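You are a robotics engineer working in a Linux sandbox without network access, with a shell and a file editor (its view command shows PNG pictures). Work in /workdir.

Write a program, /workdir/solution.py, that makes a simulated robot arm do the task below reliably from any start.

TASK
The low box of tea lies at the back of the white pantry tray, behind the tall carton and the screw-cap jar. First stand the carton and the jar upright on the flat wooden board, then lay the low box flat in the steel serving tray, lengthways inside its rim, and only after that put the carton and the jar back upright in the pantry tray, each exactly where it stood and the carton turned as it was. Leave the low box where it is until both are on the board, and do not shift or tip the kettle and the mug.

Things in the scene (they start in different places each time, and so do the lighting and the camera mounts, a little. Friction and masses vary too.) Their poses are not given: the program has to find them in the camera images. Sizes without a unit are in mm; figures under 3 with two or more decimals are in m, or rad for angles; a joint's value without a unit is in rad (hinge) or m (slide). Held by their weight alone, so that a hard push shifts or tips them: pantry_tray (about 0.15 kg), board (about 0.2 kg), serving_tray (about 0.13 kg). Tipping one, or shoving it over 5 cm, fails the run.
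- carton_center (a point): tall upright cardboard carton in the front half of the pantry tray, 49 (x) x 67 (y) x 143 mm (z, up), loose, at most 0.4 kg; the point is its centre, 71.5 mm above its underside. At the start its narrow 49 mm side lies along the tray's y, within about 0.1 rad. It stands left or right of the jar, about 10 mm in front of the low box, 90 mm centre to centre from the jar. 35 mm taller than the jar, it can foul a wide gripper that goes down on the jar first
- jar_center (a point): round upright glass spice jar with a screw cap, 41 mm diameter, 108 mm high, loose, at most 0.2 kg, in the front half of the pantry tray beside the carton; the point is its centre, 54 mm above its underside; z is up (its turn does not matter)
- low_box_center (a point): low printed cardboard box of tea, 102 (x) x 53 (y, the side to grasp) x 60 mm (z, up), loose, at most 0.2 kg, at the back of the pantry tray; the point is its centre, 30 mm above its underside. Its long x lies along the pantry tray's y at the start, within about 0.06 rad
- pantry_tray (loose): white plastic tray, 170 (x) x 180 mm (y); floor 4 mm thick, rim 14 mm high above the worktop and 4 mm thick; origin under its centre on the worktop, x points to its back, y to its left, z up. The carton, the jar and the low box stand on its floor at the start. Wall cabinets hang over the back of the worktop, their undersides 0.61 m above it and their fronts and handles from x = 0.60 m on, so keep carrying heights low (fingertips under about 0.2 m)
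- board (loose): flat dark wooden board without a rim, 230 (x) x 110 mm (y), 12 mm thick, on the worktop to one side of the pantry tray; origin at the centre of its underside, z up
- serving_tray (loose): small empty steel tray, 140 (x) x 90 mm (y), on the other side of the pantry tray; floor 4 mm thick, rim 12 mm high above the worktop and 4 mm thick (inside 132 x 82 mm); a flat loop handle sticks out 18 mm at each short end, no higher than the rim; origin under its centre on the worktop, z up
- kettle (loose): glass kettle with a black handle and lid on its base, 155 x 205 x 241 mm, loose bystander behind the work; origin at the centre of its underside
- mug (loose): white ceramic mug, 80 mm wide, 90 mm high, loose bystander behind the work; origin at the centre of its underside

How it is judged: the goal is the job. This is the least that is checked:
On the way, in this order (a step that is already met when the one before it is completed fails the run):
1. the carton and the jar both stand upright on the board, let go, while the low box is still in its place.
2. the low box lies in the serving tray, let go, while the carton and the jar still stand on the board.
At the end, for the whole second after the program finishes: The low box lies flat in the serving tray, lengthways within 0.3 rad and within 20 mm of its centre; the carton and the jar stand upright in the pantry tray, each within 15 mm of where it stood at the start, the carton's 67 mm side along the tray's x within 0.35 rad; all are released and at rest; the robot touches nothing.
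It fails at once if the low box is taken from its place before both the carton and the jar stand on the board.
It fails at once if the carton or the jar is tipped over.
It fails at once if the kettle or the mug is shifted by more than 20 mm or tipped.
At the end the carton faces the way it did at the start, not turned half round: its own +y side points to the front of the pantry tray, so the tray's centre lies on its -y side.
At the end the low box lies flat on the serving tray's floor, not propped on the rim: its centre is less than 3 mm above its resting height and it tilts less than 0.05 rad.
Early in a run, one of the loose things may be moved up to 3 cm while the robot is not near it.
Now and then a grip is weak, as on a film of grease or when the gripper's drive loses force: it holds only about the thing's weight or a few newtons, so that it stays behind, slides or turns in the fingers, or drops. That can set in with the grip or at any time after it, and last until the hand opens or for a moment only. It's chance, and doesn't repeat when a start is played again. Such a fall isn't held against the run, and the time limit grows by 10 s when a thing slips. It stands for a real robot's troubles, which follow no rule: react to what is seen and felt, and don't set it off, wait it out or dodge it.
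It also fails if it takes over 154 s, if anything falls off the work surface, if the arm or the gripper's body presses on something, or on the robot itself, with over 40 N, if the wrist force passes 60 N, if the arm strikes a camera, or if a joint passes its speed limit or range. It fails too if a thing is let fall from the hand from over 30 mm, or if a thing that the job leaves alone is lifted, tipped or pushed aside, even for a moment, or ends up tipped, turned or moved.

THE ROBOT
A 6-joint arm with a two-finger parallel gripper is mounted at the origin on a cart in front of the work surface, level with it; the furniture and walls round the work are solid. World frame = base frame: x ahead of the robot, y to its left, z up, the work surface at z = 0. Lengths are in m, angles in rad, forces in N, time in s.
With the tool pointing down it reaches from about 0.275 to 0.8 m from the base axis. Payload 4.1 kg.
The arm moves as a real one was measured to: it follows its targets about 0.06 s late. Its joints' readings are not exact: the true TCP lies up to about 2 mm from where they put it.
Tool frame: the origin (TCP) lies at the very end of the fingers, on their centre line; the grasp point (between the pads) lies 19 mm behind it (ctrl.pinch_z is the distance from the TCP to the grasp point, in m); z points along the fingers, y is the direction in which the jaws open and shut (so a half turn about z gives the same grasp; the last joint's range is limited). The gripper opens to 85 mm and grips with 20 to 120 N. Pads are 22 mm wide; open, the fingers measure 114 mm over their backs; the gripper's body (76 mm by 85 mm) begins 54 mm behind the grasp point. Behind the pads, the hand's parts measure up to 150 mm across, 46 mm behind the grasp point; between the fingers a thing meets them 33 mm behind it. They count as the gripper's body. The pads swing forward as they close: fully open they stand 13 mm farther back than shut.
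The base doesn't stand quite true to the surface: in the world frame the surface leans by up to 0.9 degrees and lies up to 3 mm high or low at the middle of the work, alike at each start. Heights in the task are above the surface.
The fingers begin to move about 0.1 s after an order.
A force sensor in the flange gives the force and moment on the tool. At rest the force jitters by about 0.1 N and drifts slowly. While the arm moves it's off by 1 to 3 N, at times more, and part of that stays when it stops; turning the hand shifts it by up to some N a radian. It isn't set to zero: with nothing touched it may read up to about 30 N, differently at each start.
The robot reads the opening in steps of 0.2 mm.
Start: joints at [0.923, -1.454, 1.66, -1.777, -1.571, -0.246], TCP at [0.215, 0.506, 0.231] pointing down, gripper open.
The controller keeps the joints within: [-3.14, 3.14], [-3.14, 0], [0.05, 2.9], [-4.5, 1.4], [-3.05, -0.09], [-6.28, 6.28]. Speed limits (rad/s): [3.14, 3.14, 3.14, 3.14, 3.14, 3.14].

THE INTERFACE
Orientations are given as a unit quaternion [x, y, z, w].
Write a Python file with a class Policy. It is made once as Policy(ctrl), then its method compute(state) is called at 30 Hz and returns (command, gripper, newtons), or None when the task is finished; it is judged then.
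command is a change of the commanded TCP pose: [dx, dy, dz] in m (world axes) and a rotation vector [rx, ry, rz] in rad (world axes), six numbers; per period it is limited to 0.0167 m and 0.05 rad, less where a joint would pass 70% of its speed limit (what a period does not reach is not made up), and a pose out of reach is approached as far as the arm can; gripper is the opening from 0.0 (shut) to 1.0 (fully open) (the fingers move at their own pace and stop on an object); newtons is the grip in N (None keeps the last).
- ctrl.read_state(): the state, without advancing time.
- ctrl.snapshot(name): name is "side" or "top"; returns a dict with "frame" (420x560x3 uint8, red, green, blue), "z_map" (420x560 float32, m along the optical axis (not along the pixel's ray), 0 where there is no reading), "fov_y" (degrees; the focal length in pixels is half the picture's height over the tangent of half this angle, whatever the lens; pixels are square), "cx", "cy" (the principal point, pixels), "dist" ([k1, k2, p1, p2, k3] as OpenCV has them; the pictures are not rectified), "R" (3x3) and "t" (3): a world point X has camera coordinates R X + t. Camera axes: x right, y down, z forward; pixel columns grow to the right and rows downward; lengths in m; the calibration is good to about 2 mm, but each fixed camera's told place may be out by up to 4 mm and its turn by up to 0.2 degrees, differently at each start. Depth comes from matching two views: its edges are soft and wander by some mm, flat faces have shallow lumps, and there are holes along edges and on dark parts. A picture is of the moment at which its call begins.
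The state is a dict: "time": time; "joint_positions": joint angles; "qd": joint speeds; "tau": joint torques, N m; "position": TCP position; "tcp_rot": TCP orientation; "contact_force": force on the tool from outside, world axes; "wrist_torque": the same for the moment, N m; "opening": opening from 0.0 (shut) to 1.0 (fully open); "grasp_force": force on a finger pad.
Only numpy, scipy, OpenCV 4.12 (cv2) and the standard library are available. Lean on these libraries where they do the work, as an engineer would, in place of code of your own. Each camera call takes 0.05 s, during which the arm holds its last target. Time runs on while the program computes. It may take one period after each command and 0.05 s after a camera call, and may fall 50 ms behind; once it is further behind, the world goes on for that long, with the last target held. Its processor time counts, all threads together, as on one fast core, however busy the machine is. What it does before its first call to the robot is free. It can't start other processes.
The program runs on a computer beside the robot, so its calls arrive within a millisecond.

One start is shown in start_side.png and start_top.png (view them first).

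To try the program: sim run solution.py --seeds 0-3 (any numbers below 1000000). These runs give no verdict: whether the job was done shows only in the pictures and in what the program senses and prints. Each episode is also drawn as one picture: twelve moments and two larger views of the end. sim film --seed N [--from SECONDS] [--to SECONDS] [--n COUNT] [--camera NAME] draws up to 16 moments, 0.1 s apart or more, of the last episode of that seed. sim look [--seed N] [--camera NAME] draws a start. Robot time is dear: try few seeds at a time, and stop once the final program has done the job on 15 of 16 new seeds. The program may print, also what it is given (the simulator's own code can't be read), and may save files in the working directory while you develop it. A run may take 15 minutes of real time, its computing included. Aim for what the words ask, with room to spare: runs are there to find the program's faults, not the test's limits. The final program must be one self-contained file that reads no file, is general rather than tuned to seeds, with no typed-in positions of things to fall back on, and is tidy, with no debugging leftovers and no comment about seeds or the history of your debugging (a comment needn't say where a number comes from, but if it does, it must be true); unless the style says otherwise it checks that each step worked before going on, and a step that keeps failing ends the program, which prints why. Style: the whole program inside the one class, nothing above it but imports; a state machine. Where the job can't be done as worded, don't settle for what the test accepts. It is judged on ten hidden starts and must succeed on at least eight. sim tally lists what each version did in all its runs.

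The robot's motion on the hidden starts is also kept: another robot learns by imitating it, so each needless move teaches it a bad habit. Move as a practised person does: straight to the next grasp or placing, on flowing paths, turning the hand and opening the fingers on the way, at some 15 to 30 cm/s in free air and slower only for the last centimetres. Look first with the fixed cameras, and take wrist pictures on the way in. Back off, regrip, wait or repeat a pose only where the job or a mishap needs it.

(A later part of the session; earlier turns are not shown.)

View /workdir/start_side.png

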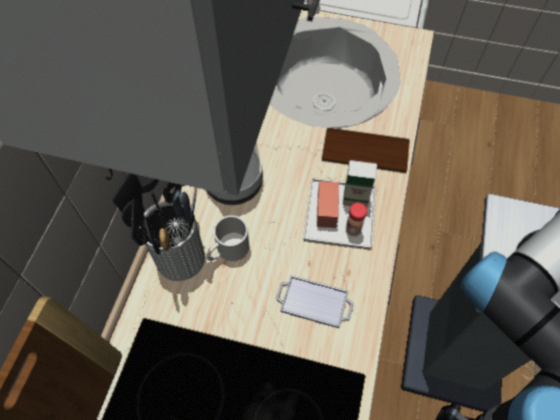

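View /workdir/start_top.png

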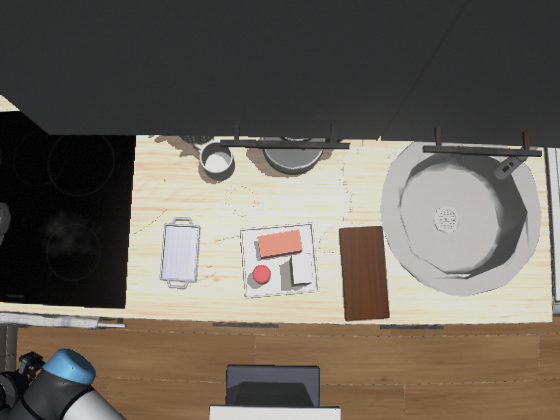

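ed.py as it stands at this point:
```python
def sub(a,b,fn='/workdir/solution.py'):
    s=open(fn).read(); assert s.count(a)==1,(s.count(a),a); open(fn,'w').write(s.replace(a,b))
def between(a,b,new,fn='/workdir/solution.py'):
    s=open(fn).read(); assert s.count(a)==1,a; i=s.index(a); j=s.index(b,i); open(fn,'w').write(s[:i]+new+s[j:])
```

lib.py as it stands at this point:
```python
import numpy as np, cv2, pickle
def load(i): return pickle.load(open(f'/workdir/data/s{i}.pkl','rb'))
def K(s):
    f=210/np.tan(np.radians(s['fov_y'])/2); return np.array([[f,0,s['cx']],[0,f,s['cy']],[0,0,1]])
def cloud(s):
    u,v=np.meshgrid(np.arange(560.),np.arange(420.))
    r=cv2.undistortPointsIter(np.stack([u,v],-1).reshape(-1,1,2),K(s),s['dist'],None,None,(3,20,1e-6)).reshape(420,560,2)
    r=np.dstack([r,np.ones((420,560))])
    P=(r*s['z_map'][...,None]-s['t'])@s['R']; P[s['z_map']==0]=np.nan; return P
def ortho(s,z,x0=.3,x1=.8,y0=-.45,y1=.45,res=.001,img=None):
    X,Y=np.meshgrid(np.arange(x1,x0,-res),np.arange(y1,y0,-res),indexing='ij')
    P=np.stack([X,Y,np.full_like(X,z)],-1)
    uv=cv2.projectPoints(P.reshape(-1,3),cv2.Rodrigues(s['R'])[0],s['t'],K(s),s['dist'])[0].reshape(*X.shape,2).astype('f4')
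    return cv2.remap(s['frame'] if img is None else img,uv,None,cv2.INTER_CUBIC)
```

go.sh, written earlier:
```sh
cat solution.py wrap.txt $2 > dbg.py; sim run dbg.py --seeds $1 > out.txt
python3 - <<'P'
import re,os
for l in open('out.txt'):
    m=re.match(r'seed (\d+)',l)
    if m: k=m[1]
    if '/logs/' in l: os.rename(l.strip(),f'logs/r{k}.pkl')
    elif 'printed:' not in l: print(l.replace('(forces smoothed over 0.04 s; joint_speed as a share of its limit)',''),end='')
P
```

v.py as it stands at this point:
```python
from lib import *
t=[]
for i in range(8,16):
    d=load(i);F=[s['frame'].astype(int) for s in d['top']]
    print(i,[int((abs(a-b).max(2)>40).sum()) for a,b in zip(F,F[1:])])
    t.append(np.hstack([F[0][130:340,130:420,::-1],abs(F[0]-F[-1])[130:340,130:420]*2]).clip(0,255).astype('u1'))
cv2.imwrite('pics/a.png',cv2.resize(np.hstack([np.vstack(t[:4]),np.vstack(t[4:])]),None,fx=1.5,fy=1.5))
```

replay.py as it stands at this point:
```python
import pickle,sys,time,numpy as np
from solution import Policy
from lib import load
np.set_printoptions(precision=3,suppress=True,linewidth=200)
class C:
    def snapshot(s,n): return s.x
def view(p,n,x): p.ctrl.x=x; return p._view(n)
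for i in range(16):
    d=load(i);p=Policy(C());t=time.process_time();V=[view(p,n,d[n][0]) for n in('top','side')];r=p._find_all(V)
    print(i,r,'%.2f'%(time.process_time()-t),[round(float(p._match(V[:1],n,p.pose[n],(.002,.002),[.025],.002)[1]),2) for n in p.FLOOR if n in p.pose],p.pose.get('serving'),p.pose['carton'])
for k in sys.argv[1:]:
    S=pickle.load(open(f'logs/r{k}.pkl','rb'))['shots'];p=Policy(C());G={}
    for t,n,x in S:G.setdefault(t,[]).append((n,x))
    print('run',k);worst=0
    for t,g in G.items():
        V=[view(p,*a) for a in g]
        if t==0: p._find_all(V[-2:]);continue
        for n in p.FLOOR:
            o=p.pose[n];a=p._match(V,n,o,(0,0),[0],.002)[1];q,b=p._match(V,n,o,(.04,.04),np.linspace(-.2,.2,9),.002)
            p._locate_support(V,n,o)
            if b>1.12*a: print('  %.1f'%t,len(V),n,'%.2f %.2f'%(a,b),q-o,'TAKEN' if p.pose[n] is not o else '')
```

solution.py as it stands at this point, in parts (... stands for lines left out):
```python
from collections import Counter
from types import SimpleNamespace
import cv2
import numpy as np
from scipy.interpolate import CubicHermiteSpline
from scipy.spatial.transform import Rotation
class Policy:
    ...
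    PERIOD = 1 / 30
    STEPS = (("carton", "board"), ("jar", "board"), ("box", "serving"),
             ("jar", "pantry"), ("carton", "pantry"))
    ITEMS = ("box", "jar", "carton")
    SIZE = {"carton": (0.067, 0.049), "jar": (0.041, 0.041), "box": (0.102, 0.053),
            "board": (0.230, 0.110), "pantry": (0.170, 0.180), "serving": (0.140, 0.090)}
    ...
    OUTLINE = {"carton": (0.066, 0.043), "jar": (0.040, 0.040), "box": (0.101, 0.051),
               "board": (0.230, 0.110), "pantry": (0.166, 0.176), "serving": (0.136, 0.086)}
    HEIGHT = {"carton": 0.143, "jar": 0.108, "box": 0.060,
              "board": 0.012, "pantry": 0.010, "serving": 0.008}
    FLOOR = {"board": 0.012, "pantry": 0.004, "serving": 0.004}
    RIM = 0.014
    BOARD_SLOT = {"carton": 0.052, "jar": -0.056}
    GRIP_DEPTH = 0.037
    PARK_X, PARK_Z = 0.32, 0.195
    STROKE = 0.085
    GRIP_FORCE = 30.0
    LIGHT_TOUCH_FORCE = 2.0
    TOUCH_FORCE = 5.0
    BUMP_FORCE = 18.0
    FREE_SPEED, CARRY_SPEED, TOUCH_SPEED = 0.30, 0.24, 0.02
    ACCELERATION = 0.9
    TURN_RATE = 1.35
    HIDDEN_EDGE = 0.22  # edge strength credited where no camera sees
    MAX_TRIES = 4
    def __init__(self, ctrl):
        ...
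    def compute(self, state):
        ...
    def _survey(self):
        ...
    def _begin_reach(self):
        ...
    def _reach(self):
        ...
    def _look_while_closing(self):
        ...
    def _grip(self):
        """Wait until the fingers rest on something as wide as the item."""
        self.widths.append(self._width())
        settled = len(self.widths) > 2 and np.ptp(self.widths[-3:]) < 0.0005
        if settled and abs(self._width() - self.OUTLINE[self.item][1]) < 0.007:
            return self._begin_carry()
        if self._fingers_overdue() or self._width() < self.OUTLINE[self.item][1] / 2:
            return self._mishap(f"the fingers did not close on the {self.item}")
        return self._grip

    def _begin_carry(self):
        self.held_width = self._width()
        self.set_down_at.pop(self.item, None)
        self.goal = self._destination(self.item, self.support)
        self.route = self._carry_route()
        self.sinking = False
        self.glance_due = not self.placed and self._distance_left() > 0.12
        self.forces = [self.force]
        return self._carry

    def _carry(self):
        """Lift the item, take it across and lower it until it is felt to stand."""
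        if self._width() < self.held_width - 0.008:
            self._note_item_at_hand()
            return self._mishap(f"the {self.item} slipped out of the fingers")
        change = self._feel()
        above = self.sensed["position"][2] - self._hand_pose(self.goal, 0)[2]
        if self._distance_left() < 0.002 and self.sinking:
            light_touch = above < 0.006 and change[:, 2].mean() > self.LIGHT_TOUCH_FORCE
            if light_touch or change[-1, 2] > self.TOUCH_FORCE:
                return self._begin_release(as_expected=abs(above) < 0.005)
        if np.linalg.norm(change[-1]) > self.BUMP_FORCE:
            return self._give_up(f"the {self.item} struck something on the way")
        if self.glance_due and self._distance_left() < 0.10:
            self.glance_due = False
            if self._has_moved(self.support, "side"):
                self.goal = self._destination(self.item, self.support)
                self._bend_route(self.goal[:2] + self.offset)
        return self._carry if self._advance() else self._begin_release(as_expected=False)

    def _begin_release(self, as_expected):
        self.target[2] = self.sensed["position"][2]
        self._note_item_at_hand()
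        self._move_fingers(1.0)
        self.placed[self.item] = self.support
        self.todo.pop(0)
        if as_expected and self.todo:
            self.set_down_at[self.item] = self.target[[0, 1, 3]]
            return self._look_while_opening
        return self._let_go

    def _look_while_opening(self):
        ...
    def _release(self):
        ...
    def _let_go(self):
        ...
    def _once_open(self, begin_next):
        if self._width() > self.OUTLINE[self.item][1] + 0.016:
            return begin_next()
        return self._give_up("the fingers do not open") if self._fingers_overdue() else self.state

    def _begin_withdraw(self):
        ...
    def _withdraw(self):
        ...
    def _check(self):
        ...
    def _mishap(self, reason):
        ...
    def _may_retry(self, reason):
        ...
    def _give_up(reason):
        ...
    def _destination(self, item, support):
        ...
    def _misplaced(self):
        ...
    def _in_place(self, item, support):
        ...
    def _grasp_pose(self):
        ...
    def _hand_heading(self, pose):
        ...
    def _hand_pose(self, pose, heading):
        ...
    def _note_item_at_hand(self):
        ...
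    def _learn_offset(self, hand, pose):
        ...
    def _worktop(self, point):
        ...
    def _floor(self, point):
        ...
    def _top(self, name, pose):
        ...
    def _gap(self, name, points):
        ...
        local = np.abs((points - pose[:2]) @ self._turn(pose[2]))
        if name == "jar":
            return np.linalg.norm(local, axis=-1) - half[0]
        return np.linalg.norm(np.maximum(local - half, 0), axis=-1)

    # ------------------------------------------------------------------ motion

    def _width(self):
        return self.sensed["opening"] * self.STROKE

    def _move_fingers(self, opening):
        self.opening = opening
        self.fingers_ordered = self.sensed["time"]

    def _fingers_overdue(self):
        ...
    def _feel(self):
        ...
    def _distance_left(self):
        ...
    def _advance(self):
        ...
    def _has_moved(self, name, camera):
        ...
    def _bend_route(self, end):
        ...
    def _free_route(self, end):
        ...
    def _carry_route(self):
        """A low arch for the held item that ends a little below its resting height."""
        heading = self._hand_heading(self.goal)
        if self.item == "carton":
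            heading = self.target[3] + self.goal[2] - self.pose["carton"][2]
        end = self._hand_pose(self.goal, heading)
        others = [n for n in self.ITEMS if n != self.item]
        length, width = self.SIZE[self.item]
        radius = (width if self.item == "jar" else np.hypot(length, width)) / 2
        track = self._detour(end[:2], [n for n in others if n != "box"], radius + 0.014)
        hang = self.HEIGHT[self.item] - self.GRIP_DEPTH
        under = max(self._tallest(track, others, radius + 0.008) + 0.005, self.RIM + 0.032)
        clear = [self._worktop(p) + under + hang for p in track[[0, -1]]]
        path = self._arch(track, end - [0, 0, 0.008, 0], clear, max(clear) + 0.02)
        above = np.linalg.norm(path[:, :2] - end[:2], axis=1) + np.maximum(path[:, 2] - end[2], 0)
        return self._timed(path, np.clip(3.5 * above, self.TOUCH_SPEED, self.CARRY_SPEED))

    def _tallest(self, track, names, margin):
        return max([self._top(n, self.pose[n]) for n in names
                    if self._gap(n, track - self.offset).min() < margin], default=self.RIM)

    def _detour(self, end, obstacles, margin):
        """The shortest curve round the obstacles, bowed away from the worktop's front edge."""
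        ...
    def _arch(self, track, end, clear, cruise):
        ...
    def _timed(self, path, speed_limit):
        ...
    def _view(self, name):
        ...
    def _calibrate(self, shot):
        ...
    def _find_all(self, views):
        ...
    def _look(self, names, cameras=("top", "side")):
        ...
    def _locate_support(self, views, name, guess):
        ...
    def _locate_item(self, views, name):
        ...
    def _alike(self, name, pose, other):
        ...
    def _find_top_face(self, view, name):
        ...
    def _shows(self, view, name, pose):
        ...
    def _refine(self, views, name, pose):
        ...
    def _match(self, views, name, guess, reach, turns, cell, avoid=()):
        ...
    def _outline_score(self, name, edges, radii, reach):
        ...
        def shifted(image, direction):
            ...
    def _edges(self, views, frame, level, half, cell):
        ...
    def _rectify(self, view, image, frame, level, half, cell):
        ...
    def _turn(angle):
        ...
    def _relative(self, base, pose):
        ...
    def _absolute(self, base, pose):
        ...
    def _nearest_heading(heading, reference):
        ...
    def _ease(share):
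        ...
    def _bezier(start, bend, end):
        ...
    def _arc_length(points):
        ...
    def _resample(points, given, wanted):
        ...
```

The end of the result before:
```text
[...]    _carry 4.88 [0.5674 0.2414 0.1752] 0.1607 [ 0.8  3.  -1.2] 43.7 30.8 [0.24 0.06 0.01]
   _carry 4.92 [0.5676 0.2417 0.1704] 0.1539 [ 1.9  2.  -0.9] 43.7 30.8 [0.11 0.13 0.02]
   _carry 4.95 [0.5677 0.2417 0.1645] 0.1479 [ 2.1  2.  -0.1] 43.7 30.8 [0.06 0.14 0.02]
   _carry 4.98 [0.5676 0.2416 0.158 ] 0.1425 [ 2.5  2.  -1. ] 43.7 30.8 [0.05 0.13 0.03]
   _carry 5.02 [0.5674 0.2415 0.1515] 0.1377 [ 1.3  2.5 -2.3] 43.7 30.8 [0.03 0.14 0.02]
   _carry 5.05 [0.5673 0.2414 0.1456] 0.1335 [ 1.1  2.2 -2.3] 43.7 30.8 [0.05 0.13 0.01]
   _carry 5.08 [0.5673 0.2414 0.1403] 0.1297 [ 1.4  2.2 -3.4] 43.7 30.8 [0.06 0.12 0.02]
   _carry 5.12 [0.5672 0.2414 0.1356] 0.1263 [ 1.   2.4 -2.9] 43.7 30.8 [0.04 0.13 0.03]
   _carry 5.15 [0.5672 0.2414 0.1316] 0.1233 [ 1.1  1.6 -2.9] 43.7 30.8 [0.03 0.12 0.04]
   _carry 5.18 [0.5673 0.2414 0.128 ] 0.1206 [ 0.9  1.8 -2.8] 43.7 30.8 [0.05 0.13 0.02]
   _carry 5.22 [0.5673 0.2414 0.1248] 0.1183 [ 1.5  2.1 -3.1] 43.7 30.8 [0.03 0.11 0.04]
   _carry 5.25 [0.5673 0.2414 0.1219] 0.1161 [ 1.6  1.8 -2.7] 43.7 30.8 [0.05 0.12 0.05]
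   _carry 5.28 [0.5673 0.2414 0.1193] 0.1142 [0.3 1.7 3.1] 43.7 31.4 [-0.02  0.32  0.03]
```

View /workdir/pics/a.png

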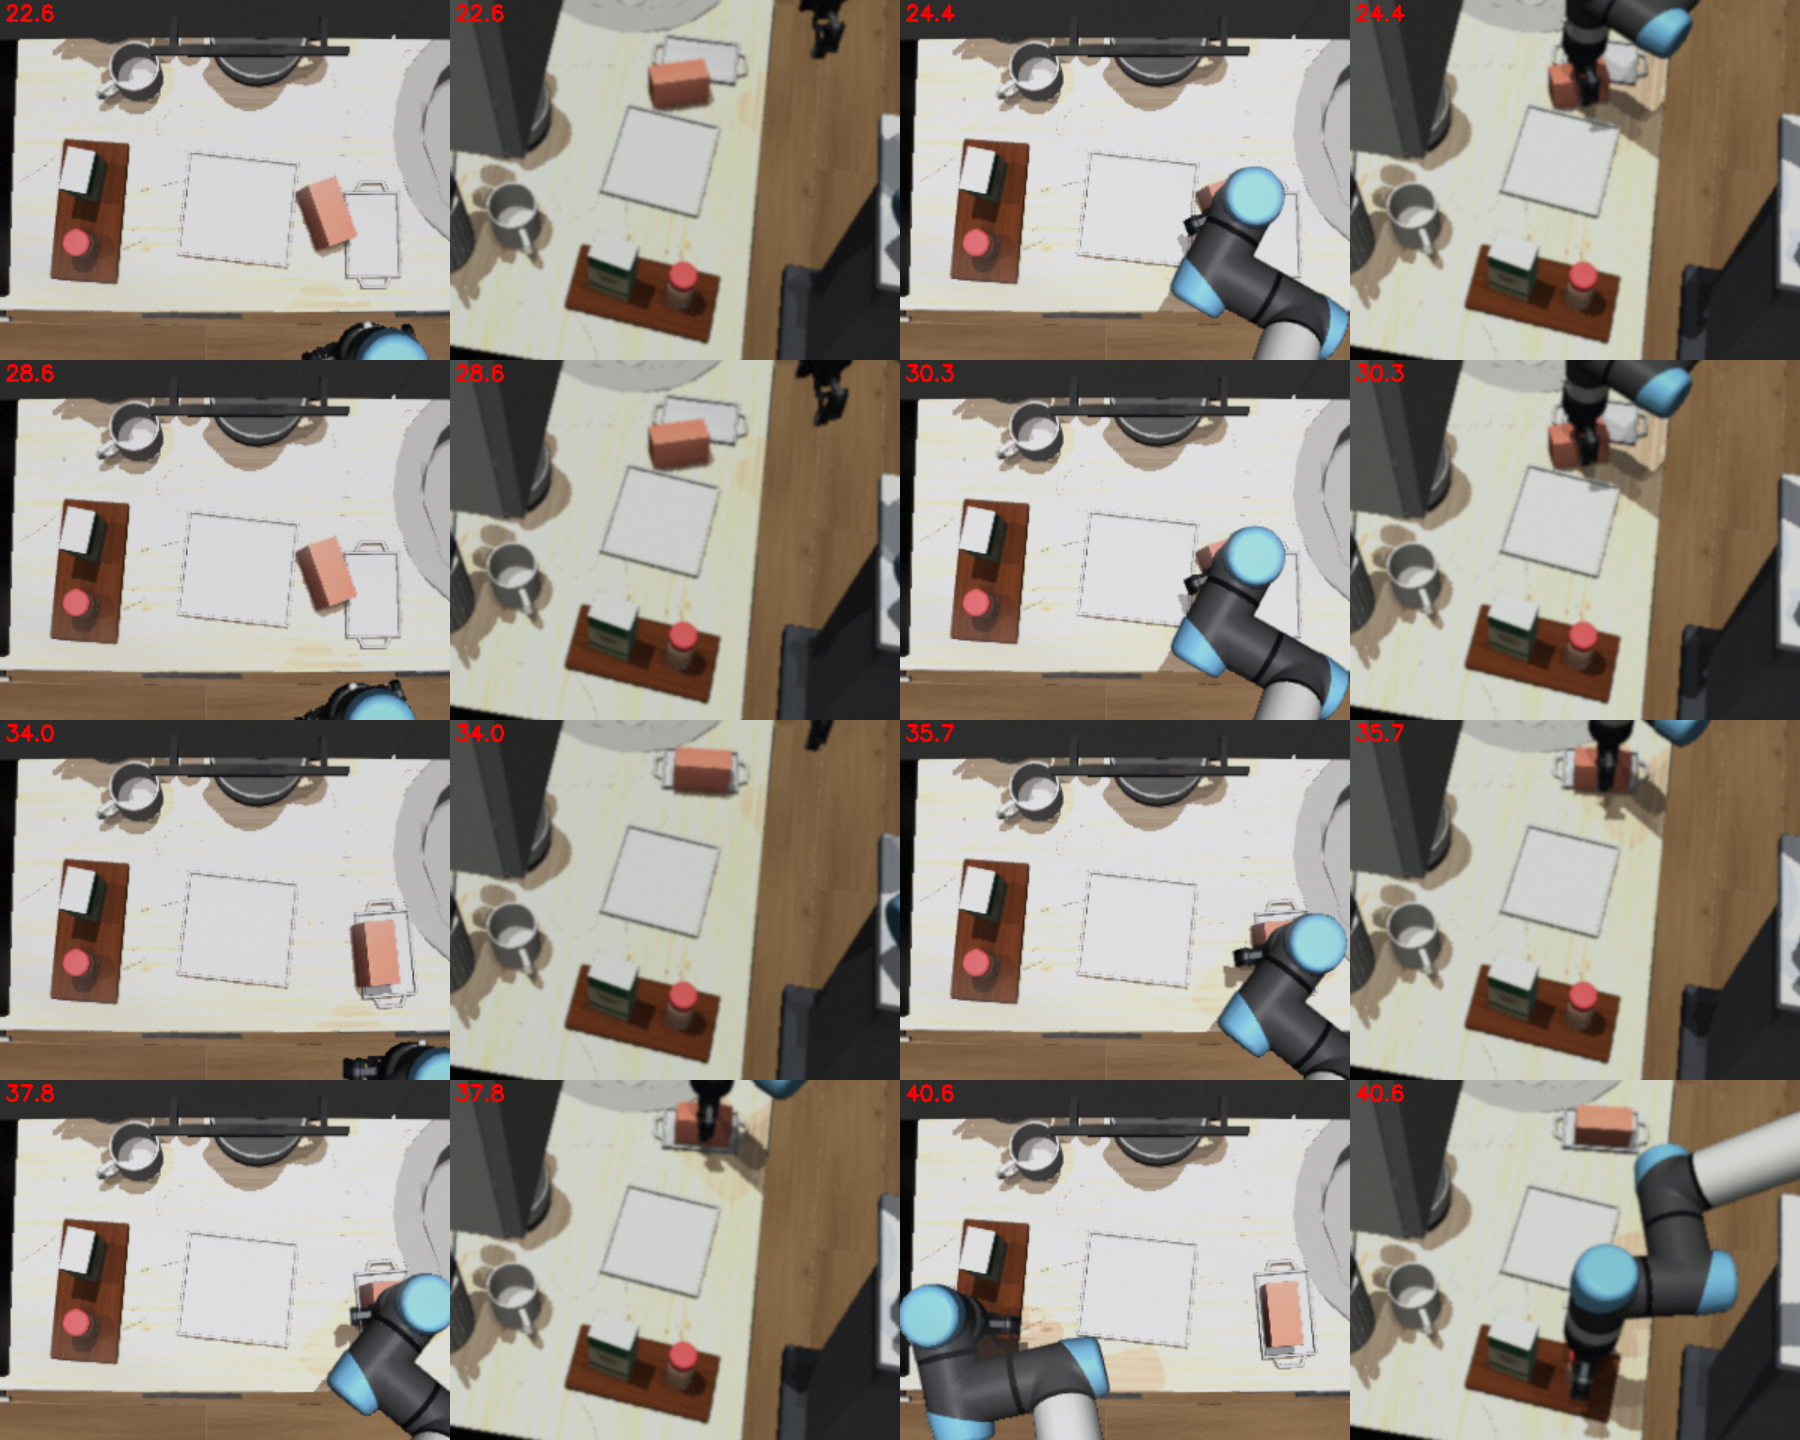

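```bash
cd /workdir; cat > e7.py <<'E'
from ed import *
sub("as wide as the item.","as wide as the item, or as the item leaning.")
sub("if settled and abs(self._width() - self.OUTLINE[self.item][1]) < 0.007:","if settled and -0.005 < self._slack() < 0.013:")
sub("self._width() < self.OUTLINE[self.item][1] / 2","self._slack() < -0.02")
sub("self.widths.append(self._width())","self.widths.append(self._slack())")
sub("        self.held_width = self._width()\n","")
sub("self._width() < self.held_width - 0.008","self._slack() < -0.008")
sub("self._width() > self.OUTLINE[self.item][1] + 0.016","self._slack() > 0.018")
sub('''    def _width(self):
        return self.sensed["opening"] * self.STROKE
''','''    def _slack(self):
        """How much wider the jaws stand than the current item is."""
        return self.sensed["opening"] * self.STROKE - self.OUTLINE[self.item][1]
''')
sub('''        self._note_item_at_hand()
        self._move_fingers(1.0)
''','''        self._note_item_at_hand()
        if self._slack() > 0.005:
            return self._mishap(f"the {self.item} was held askew")
        self._move_fingers(1.0)
''')
between("        above = np.linalg.norm(path","    def _tallest",'''        beside = np.linalg.norm(path[:, :2] - end[:2], axis=1)
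        above = np.maximum(path[:, 2] - end[2] - 0.001, 0)
        return self._timed(path, np.minimum(self.TOUCH_SPEED + 2 * above + 4 * beside, self.CARRY_SPEED))

''')
sub('''        self.sinking = False
''','''        self.sinking = False
''')
E
python3 e7.py; sed -i 's/s.held_width+.003/s.OUTLINE[s.item][1]+.004/' inject.txt; sed -n 1,300p solution.py; rm logs/*; bash go.sh 100-107
```

```text
from collections import Counter
from types import SimpleNamespace

import cv2
import numpy as np
from scipy.interpolate import CubicHermiteSpline
from scipy.spatial.transform import Rotation


class Policy:
    """Clears the carton and the jar, serves the tea box, and puts the two back.

    A state machine; each state is a method that returns the next state:

        survey -> reach -> grip -> carry -> release -> reach ... -> withdraw -> check

    A mishap leads through withdraw and check back to reach. A pose is
    [x, y, heading of the long side]; heights are measured from the worktop.
    """

    PERIOD = 1 / 30
    STEPS = (("carton", "board"), ("jar", "board"), ("box", "serving"),
             ("jar", "pantry"), ("carton", "pantry"))
    ITEMS = ("box", "jar", "carton")
    SIZE = {"carton": (0.067, 0.049), "jar": (0.041, 0.041), "box": (0.102, 0.053),
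            "board": (0.230, 0.110), "pantry": (0.170, 0.180), "serving": (0.140, 0.090)}
    # What the cameras see of each thing (top face or middle of the rim), and how high.
    OUTLINE = {"carton": (0.066, 0.043), "jar": (0.040, 0.040), "box": (0.101, 0.051),
               "board": (0.230, 0.110), "pantry": (0.166, 0.176), "serving": (0.136, 0.086)}
    HEIGHT = {"carton": 0.143, "jar": 0.108, "box": 0.060,
              "board": 0.012, "pantry": 0.010, "serving": 0.008}
    FLOOR = {"board": 0.012, "pantry": 0.004, "serving": 0.004}
    RIM = 0.014
    BOARD_SLOT = {"carton": 0.052, "jar": -0.056}
    GRIP_DEPTH = 0.037
    PARK_X, PARK_Z = 0.32, 0.195
    STROKE = 0.085
    GRIP_FORCE = 30.0
    LIGHT_TOUCH_FORCE = 2.0
    TOUCH_FORCE = 5.0
    BUMP_FORCE = 18.0
    FREE_SPEED, CARRY_SPEED, TOUCH_SPEED = 0.30, 0.24, 0.02
    ACCELERATION = 0.9
    TURN_RATE = 1.35
    HIDDEN_EDGE = 0.22  # edge strength credited where no camera sees
    MAX_TRIES = 4

    def __init__(self, ctrl):
        cv2.setNumThreads(1)
        self.ctrl = ctrl
        self.cameras = {}
        self.slope = np.zeros(2)
        self.middle = np.zeros(2)
        self.pose = {}
        self.home = {}
        self.set_down_at = {}      # item -> hand pose at which it was let go, until next seen
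        self.offset = np.zeros(2)  # hand position minus camera position of a thing
        self.offset_samples = []
        self.todo = list(self.STEPS)
        self.placed = {}           # item -> the support on which it should now stand
        self.tries = Counter()
        self.opening = 1.0
        self.target = None         # wanted x, y, z and heading of the hand
        self.state = self._survey

    def compute(self, state):
        self.sensed = state
        self.force = np.asarray(state["contact_force"])
        if self.target is None:
            axis = Rotation.from_quat(state["tcp_rot"]).apply([1, 0, 0])
            self.target = np.append(state["position"], np.arctan2(axis[1], axis[0]))
            self.commanded = self.target.copy()
        self.state = self.state()
        if self.state is None:
            return None
        step = self.target - self.commanded
        step /= max(1.0, np.linalg.norm(step[:3]) / 0.014, abs(step[3]) / 0.049)
        self.commanded += step
        return np.array([*step[:3], 0, 0, step[3]]), self.opening, self.GRIP_FORCE

    # ------------------------------------------------------------------ states

    def _survey(self):
        """Find everything and remember where the carton and the jar stand."""
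        for _ in range(self.MAX_TRIES):
            missing = self._find_all([self._view("top"), self._view("side")])
            if missing is None:
                for item in ("carton", "jar"):
                    self.home[item] = self._relative(self.pose["pantry"], self.pose[item])
                return self._begin_reach()
        return self._give_up(f"cannot find the {missing}")

    def _begin_reach(self):
        self.item, self.support = self.todo[0]
        self.placed.pop(self.item, None)
        self.route = self._free_route(self._grasp_pose())
        self.glance_due = not self.placed and self._distance_left() > 0.3
        self.forces = [self.force]
        return self._reach

    def _reach(self):
        """Bring the open hand round the item; on the way in, see that it is still there."""
        if np.linalg.norm(self._feel()[-1]) > self.BUMP_FORCE:
            self.target[:3] = self.sensed["position"]
            return self._mishap(f"the hand met something on its way to the {self.item}")
        if self.glance_due and self._distance_left() < 0.22:
            self.glance_due = False
            if self._has_moved(self.item, "top"):
                self._bend_route(self._grasp_pose())
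        if self._advance():
            return self._reach
        self._move_fingers(0.0)
        return self._look_while_closing

    def _look_while_closing(self):
        """Check the earlier steps and find the destination, before anything is lifted."""
        self._look([self.support, *self.placed])
        if "box" in self.set_down_at or self._misplaced():
            return self._mishap("an item is not seen where it was put")
        self.widths = []
        return self._grip

    def _grip(self):
        """Wait until the fingers rest on something as wide as the item, or as the item leaning."""
        self.widths.append(self._slack())
        settled = len(self.widths) > 2 and np.ptp(self.widths[-3:]) < 0.0005
        if settled and -0.005 < self._slack() < 0.013:
            return self._begin_carry()
        if self._fingers_overdue() or self._slack() < -0.02:
            return self._mishap(f"the fingers did not close on the {self.item}")
        return self._grip

    def _begin_carry(self):
        self.set_down_at.pop(self.item, None)
        self.goal = self._destination(self.item, self.support)
        self.route = self._carry_route()
        self.sinking = False
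        self.glance_due = not self.placed and self._distance_left() > 0.12
        self.forces = [self.force]
        return self._carry

    def _carry(self):
        """Lift the item, take it across and lower it until it is felt to stand."""
        if self._slack() < -0.008:
            self._note_item_at_hand()
            return self._mishap(f"the {self.item} slipped out of the fingers")
        change = self._feel()
        above = self.sensed["position"][2] - self._hand_pose(self.goal, 0)[2]
        if self._distance_left() < 0.002 and self.sinking:
            light_touch = above < 0.006 and change[:, 2].mean() > self.LIGHT_TOUCH_FORCE
            if light_touch or change[-1, 2] > self.TOUCH_FORCE:
                return self._begin_release(as_expected=abs(above) < 0.005)
        if np.linalg.norm(change[-1]) > self.BUMP_FORCE:
            return self._give_up(f"the {self.item} struck something on the way")
        if self.glance_due and self._distance_left() < 0.10:
            self.glance_due = False
            if self._has_moved(self.support, "side"):
                self.goal = self._destination(self.item, self.support)
                self._bend_route(self.goal[:2] + self.offset)
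        return self._carry if self._advance() else self._begin_release(as_expected=False)

    def _begin_release(self, as_expected):
        self.target[2] = self.sensed["position"][2]
        self._note_item_at_hand()
        if self._slack() > 0.005:
            return self._mishap(f"the {self.item} was held askew")
        self._move_fingers(1.0)
        self.placed[self.item] = self.support
        self.todo.pop(0)
        if as_expected and self.todo:
            self.set_down_at[self.item] = self.target[[0, 1, 3]]
            return self._look_while_opening
        return self._let_go

    def _look_while_opening(self):
        self._look([self.todo[0][0]])
        return self._release

    def _release(self):
        """Leave for the next item as soon as the fingers are clear."""
        return self._once_open(self._begin_reach)

    def _let_go(self):
        """Leave for a look at everything as soon as the fingers are clear."""
        return self._once_open(self._begin_withdraw)

    def _once_open(self, begin_next):
        if self._slack() > 0.018:
            return begin_next()
        return self._give_up("the fingers do not open") if self._fingers_overdue() else self.state

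    def _begin_withdraw(self):
        self.route = self._free_route(np.array([self.PARK_X, self.target[1], self.PARK_Z, self.target[3]]))
        return self._withdraw

    def _withdraw(self):
        """Draw the hand up and back, out of the cameras' line of sight."""
        return self._withdraw if self._advance() else self._check

    def _check(self):
        """Look at everything, then finish or take up what is still to be done."""
        unseen = self._look([*self.FLOOR, *self.ITEMS])
        if unseen:
            reason = f"the {unseen[0]} is not seen upright anywhere"
            return self._check if self._may_retry(reason) else None
        for item in self._misplaced():
            self.todo.insert(0, (item, self.placed.pop(item)))
            if not self._may_retry(f"the {item} is out of place"):
                return None
        if self.todo:
            return self._begin_reach()
        print("Done: the tea is served, the carton and the jar are back.")
        return None

    def _mishap(self, reason):
        self._move_fingers(1.0)
        return self._let_go if self._may_retry(reason) else None

    def _may_retry(self, reason):
        self.tries[self.item, self.support] += 1
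        if self.tries[self.item, self.support] > self.MAX_TRIES:
            self._give_up(reason)
            return False
        print(f"Trying again: {reason}.")
        return True

    @staticmethod
    def _give_up(reason):
        print(f"Stopped: {reason}.")

    # ------------------------------------------------------------ the job's places

    def _destination(self, item, support):
        base = self.pose[support]
        if support == "pantry":
            return self._absolute(base, self.home[item])
        if support == "board":
            spot = self._absolute(base, [self.BOARD_SLOT[item], 0, 0])
            return np.append(spot[:2], self.pose[item][2])
        return base.copy()

    def _misplaced(self):
        return [item for item, support in self.placed.items() if not self._in_place(item, support)]

    def _in_place(self, item, support):
        if support == "pantry":
            return self._alike(item, self.pose[item], self._destination(item, support))
        spot = self._relative(self.pose[support], self.pose[item])
        extent = np.abs(self._turn(0 if item == "jar" else spot[2])) @ self.SIZE[item] / 2
        border = 0.006 if support == "serving" else 0.0
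        return np.all(np.abs(spot[:2]) + extent + border < np.array(self.SIZE[support]) / 2)

    def _grasp_pose(self):
        pose = self.pose[self.item]
        return self._hand_pose(pose, self._hand_heading(pose))

    def _hand_heading(self, pose):
        """The jar is held so that the hand's narrow side faces a carton next to it."""
        heading = pose[2]
        if self.item == "jar":
            dx, dy = self.pose["carton"][:2] - pose[:2]
            heading = np.arctan2(dy, dx) if np.hypot(dx, dy) < 0.125 else self.target[3]
        return self._nearest_heading(heading, self.target[3] / 2)

    def _hand_pose(self, pose, heading):
        """Where the hand is when it holds the current item standing at this pose."""
        height = self._floor(pose) + self.HEIGHT[self.item] - self.GRIP_DEPTH
        return np.array([*(pose[:2] + self.offset), self._worktop(pose) + height, heading])

    def _note_item_at_hand(self):
        heading = self._nearest_heading(self.target[3], self.goal[2])
        self.pose[self.item] = np.append(self.sensed["position"][:2] - self.offset, heading)

    def _learn_offset(self, hand, pose):
        """An item is let go centred between the jaws, which shows the cameras' error."""
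        across = self._turn(hand[2])[:, 1]
        error = across @ (hand[:2] - pose[:2])
        if abs(error) < 0.010:
            self.offset_samples.append(error * across)
            self.offset = np.sum(self.offset_samples, axis=0) / (len(self.offset_samples) + 0.5)

    def _worktop(self, point):
        return self.slope @ (point[:2] - self.middle)

    def _floor(self, point):
        for name, floor in self.FLOOR.items():
            if name in self.pose and self._gap(name, point[:2]) <= 0:
                return floor
        return 0.0 if "pantry" in self.pose else self.FLOOR["pantry"]

    def _top(self, name, pose):
        return self.HEIGHT[name] + (self._floor(pose) if name in self.ITEMS else 0)

    def _gap(self, name, points):
        """Distance from points to a thing's footprint."""
        pose, half = self.pose[name], np.array(self.SIZE[name]) / 2
        local = np.abs((points - pose[:2]) @ self._turn(pose[2]))
        if name == "jar":
            return np.linalg.norm(local, axis=-1) - half[0]
        return np.linalg.norm(np.maximum(local - half, 0), axis=-1)
seed 100: ran (30.62 s, 0.23 s of it while the program computed)
  peaks : {'wrist_N': 17.72, 'joint_speed': 0.56}
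    Done: the tea is served, the carton and the jar are back.
    carton [ 0.0004  0.0015 -0.    ] jar [ 0.    -0.001] box [ 0.001  0.    -0.   ] off [0.0014 0.0029 0.0017 0.0027] moved [0, 0, 21]
    dz [' 0.6', ' 0.4', ' -0.3', ' -0.4', ' -0.8'] ['6.59 see jar NO', '13.79 MOVED serving [ 0.4928 -0.2059 -0.06  ]', '24.36 see jar NO']
seed 101: ran (31.71 s, 0.21 s of it while the program computed)
  peaks : {'wrist_N': 16.75, 'joint_speed': 0.59}
    Done: the tea is served, the carton and the jar are back.
    carton [ 0.0012 -0.0036  0.015 ] jar [ 0.0002 -0.0031] box [-0.0036 -0.0045 -0.    ] off [-0.0036 -0.0043  0.0014  0.0012] moved [29, 0, 0]
    dz [' 1.0', ' 0.4', ' 0.9', ' -0.9', ' -0.4'] ['3.06 MOVED board [ 0.4664 -0.2197  0.05  ]']
seed 102: ran (30.37 s, 0.21 s of it while the program computed)
  peaks : {'wrist_N': 21.79, 'joint_speed': 0.56}
    Done: the tea is served, the carton and the jar are back.
    carton [ 0.0014 -0.0014  0.    ] jar [-0.0007 -0.0002] box [-0.0015 -0.002  -0.    ] off [-0.0016 -0.      0.0009 -0.0001] moved [22, 0, 0]
    dz [' 0.0', ' -0.3', ' 0.4', ' 0.0', ' 0.2'] ['2.89 MOVED board [ 0.4948 -0.2124  0.0916]', '13.71 see jar NO']
seed 103: ran (31.2 s, 0.23 s of it while the program computed)
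  peaks : {'wrist_N': 18.61, 'joint_speed': 0.52}
    Done: the tea is served, the carton and the jar are back.
    carton [-0.0014  0.0024 -0.015 ] jar [0.0001 0.003 ] box [0.0071 0.0069 0.    ] off [ 0.001  -0.0053 -0.0081 -0.0055] moved [0, 0, 26]
    dz [' -0.9', ' -0.3', ' 0.5', ' 0.3', ' 0.6'] ['14.22 MOVED serving [ 0.5319 -0.1798  0.07  ]']
seed 104: ran (30.5 s, 0.23 s of it while the program computed)
  peaks : {'wrist_N': 21.89, 'joint_speed': 0.56}
    Done: the tea is served, the carton and the jar are back.
    carton [ 0.0011  0.0003 -0.    ] jar [0.0003 0.0009] box [-0.0075  0.0035  0.015 ] off [ 0.0015  0.001  -0.002  -0.0008] moved [0, 0, 22]
    dz [' 0.1', ' -0.1', ' 1.0', ' -0.0', ' 0.1'] ['13.62 MOVED serving [ 0.4989 -0.2239  0.015 ]']
seed 105: ran (31.4 s, 0.2 s of it while the program computed)
  peaks : {'wrist_N': 18.34, 'joint_speed': 0.57}
    Done: the tea is served, the carton and the jar are back.
    carton [ 0.0029 -0.0015 -0.015 ] jar [ 0.0002 -0.0001] box [ 0.0015 -0.001   0.    ] off [-0.0022 -0.0053 -0.002  -0.0026] moved [0, 0, 16]
    dz [' -0.3', ' -0.0', ' 0.3', ' -0.2', ' 0.2'] ['14.32 MOVED serving [ 0.5185  0.2373 -0.0243]']
seed 106: ran (31.94 s, 0.21 s of it while the program computed)
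  peaks : {'wrist_N': 13.36, 'joint_speed': 0.53}
    Done: the tea is served, the carton and the jar are back.
    carton [-0.0001  0.0004 -0.02  ] jar [-0.0001  0.    ] box [-0.003   0.0015  0.015 ] off [ 0.0015  0.002  -0.0001  0.0019] moved [0, 0, 22]
    dz [' 0.5', ' 0.4', ' -0.3', ' -0.4', ' -0.5'] ['14.66 MOVED serving [ 0.5083 -0.2076 -0.1276]']
seed 107: ran (30.54 s, 0.21 s of it while the program computed)
  peaks : {'wrist_N': 16.39, 'joint_speed': 0.58}
    Done: the tea is served, the carton and the jar are back.
    carton [-0.0024 -0.0029  0.02  ] jar [-0.0001  0.    ] box [-0.0024 -0.004   0.015 ] off [-0.0031 -0.001   0.0024 -0.0005] moved [21, 0, 0]
    dz [' -0.3', ' -0.3', ' 0.4', ' 0.3', ' 0.4'] ['2.83 MOVED board [ 0.4909 -0.2187  0.1181]']
seed 100 drawn, picture: /workdir/pics/film_44_100.png
seed 101 drawn, picture: /workdir/pics/film_44_101.png
seed 102 drawn, picture: /workdir/pics/film_44_102.png
seed 103 drawn, picture: /workdir/pics/film_44_103.png
seed 104 drawn, picture: /workdir/pics/film_44_104.png
seed 105 drawn, picture: /workdir/pics/film_44_105.png
seed 106 drawn, picture: /workdir/pics/film_44_106.png
seed 107 drawn, picture: /workdir/pics/film_44_107.png
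8 run
```

```bash
cd /workdir; sim run solution.py --seeds 108-115 | grep -vE "printed:|drawn" | sed 's/(forces.*limit)//'; sim tally; python3 - <<'E'
import cv2,glob,numpy as np,pickle
T=[]
for k in range(100,116):
    im=cv2.imread(sorted(glob.glob(f'pics/film_*_{k}.png'))[-1])[870:1030,150:450]
    im=cv2.resize(im,None,fx=1.6,fy=1.6,interpolation=cv2.INTER_CUBIC);cv2.putText(im,str(k),(30,20),0,.7,(0,0,255),2);T.append(im)
cv2.imwrite('pics/a.png',np.vstack([np.hstack(T[k:k+4]) for k in range(0,16,4)]))
for k in range(100,108):
    L=pickle.load(open(f'logs/r{k}.pkl','rb'))['L'];c=np.array([r for a,r in L if a=='_carry']);print(k,'min grip %.1f max z %.3f'%(c[:,12].min(),c[:,3].max()))
E
```

View /workdir/pics/a.png

```text
seed 108: ran (32.24 s, 0.17 s of it while the program computed)
  peaks : {'wrist_N': 21.04, 'joint_speed': 0.54}
    Done: the tea is served, the carton and the jar are back.
seed 109: ran (29.87 s, 0.13 s of it while the program computed)
  peaks : {'wrist_N': 16.06, 'joint_speed': 0.54}
    Done: the tea is served, the carton and the jar are back.
seed 110: ran (31.07 s, 0.13 s of it while the program computed)
  peaks : {'wrist_N': 18.86, 'joint_speed': 0.56}
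    Done: the tea is served, the carton and the jar are back.
seed 111: ran (31.43 s, 0.13 s of it while the program computed)
  peaks : {'wrist_N': 19.91, 'joint_speed': 0.53}
    Done: the tea is served, the carton and the jar are back.
seed 112: ran (29.75 s, 0.12 s of it while the program computed)
  peaks : {'wrist_N': 18.29, 'joint_speed': 0.55}
    Done: the tea is served, the carton and the jar are back.
seed 113: ran (31.27 s, 0.13 s of it while the program computed)
  peaks : {'wrist_N': 19.15, 'joint_speed': 0.54}
    Done: the tea is served, the carton and the jar are back.
seed 114: ran (32.24 s, 0.17 s of it while the program computed)
  peaks : {'wrist_N': 20.24, 'joint_speed': 0.58}
    Done: the tea is served, the carton and the jar are back.
seed 115: ran (31.17 s, 0.11 s of it while the program computed)
  peaks : {'wrist_N': 16.46, 'joint_speed': 0.54}
    Done: the tea is served, the carton and the jar are back.
8 run
version 1, probe.py: 8 runs, on seeds 0-7; peak wrist force 0 N, highest fall 0 mm, largest shift of a thing to be left alone 0 mm
version 2, probe.py: 8 runs, on seeds 8-15; peak wrist force 0 N, highest fall 0 mm, largest shift of a thing to be left alone 0 mm
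version 3, dbg.py: 2 runs, on seeds 0-1; peak wrist force 18 N, highest fall 0 mm, largest shift of a thing to be left alone 3 mm
version 4, dbg.py: 8 runs, on seeds 2-9; peak wrist force 23 N, highest fall 0 mm, largest shift of a thing to be left alone 162 mm
version 5, dbg.py: 8 runs, on seeds 16-23; peak wrist force 22 N, highest fall 0 mm, largest shift of a thing to be left alone 4 mm
version 6, dbg.py: 2 runs, on seeds 24-25; peak wrist force 41 N, highest fall 38 mm, largest shift of a thing to be left alone 4 mm
version 7, dbg.py: 8 runs, on seeds 100-107; peak wrist force 22 N, highest fall 0 mm, largest shift of a thing to be left alone 4 mm
version 8, solution.py as it stands: 8 runs, on seeds 108-115; peak wrist force 21 N, highest fall 0 mm, largest shift of a thing to be left alone 4 mm
100 min grip 30.3 max z 0.195
101 min grip 30.3 max z 0.195
102 min grip 30.2 max z 0.195
103 min grip 30.0 max z 0.197
104 min grip 30.2 max z 0.196
105 min grip 30.0 max z 0.195
106 min grip 30.3 max z 0.196
107 min grip 30.1 max z 0.195
```

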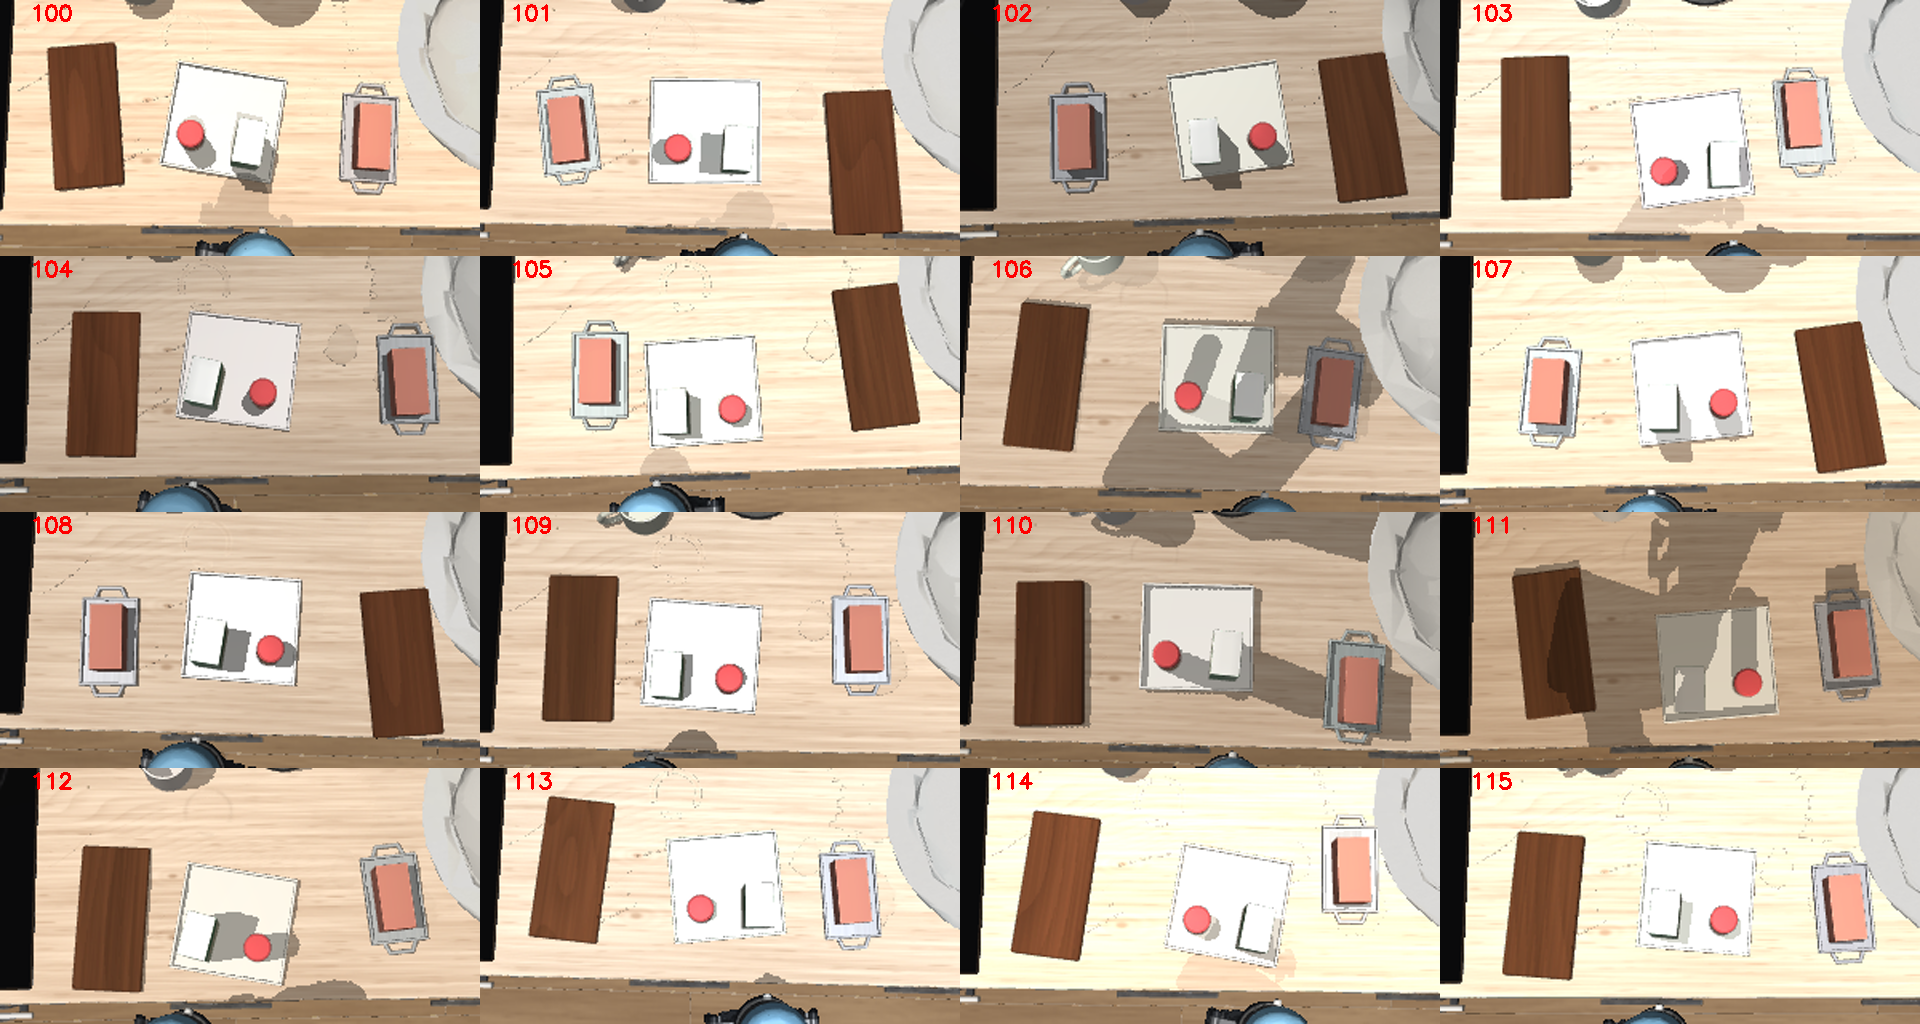

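```bash
cd /workdir; python3 - <<'E'
from lib import *
for k in range(100,108):
    S=[x for t,n,x in pickle.load(open(f'logs/r{k}.pkl','rb'))['shots'] if n=='top'];a,b=S[0],S[-1];P=cloud(a)
    g=[cv2.cvtColor(s['frame'],cv2.COLOR_RGB2GRAY).astype('f4') for s in(a,b)];o=[]
    for lo,hi in((-.1,.09),(.11,.27)):
        m=np.uint8((P[...,0]>.62)&(P[...,1]>lo)&(P[...,1]<hi)&(P[...,2]>.03)&(P[...,2]<.26))
        w=cv2.findTransformECC(*g,np.eye(2,3,dtype='f4'),cv2.MOTION_TRANSLATION,(3,50,1e-5),cv2.dilate(m,np.ones((5,5))),3)[1]
        o.append(round(float(np.hypot(*w[:,2])*2.4),2))
    print(k,'kettle, mug shift mm',o)
E
rm -rf logs data idle e?.py ed.py dbg.py v.py off.py replay*.py probe.py shots.py ev.py lib.py go.sh *.txt __pycache__; grep -n "#\|print\|open(" solution.py; ls
```

```text
100 kettle, mug shift mm [0.01, 0.01]
101 kettle, mug shift mm [0.01, 0.02]
102 kettle, mug shift mm [0.02, 0.01]
103 kettle, mug shift mm [0.01, 0.01]
104 kettle, mug shift mm [0.07, 0.0]
105 kettle, mug shift mm [0.01, 0.02]
106 kettle, mug shift mm [0.01, 0.11]
107 kettle, mug shift mm [0.03, 0.01]
27:    # What the cameras see of each thing (top face or middle of the rim), and how high.
45:    HIDDEN_EDGE = 0.22  # edge strength credited where no camera sees
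56:        self.set_down_at = {}      # item -> hand pose at which it was let go, until next seen
57:        self.offset = np.zeros(2)  # hand position minus camera position of a thing
60:        self.placed = {}           # item -> the support on which it should now stand
63:        self.target = None         # wanted x, y, z and heading of the hand
81:    # ------------------------------------------------------------------ states
181:        return self._once_open(self._begin_reach)
185:        return self._once_open(self._begin_withdraw)
187:    def _once_open(self, begin_next):
212:        print("Done: the tea is served, the carton and the jar are back.")
224:        print(f"Trying again: {reason}.")
229:        print(f"Stopped: {reason}.")
231:    # ------------------------------------------------------------ the job's places
295:        """Distance from points to a thing's footprint."""
302:    # ------------------------------------------------------------------ motion
429:    # ------------------------------------------------------------------ vision
493:        # Each camera is told a little wrong: settle on a frame between the two.
617:        # Depth does not single out the flat things, so they must show all four sides.
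646:    # ---------------------------------------------------------------- geometry
pics
solution.py
start_side.png
start_top.png
```

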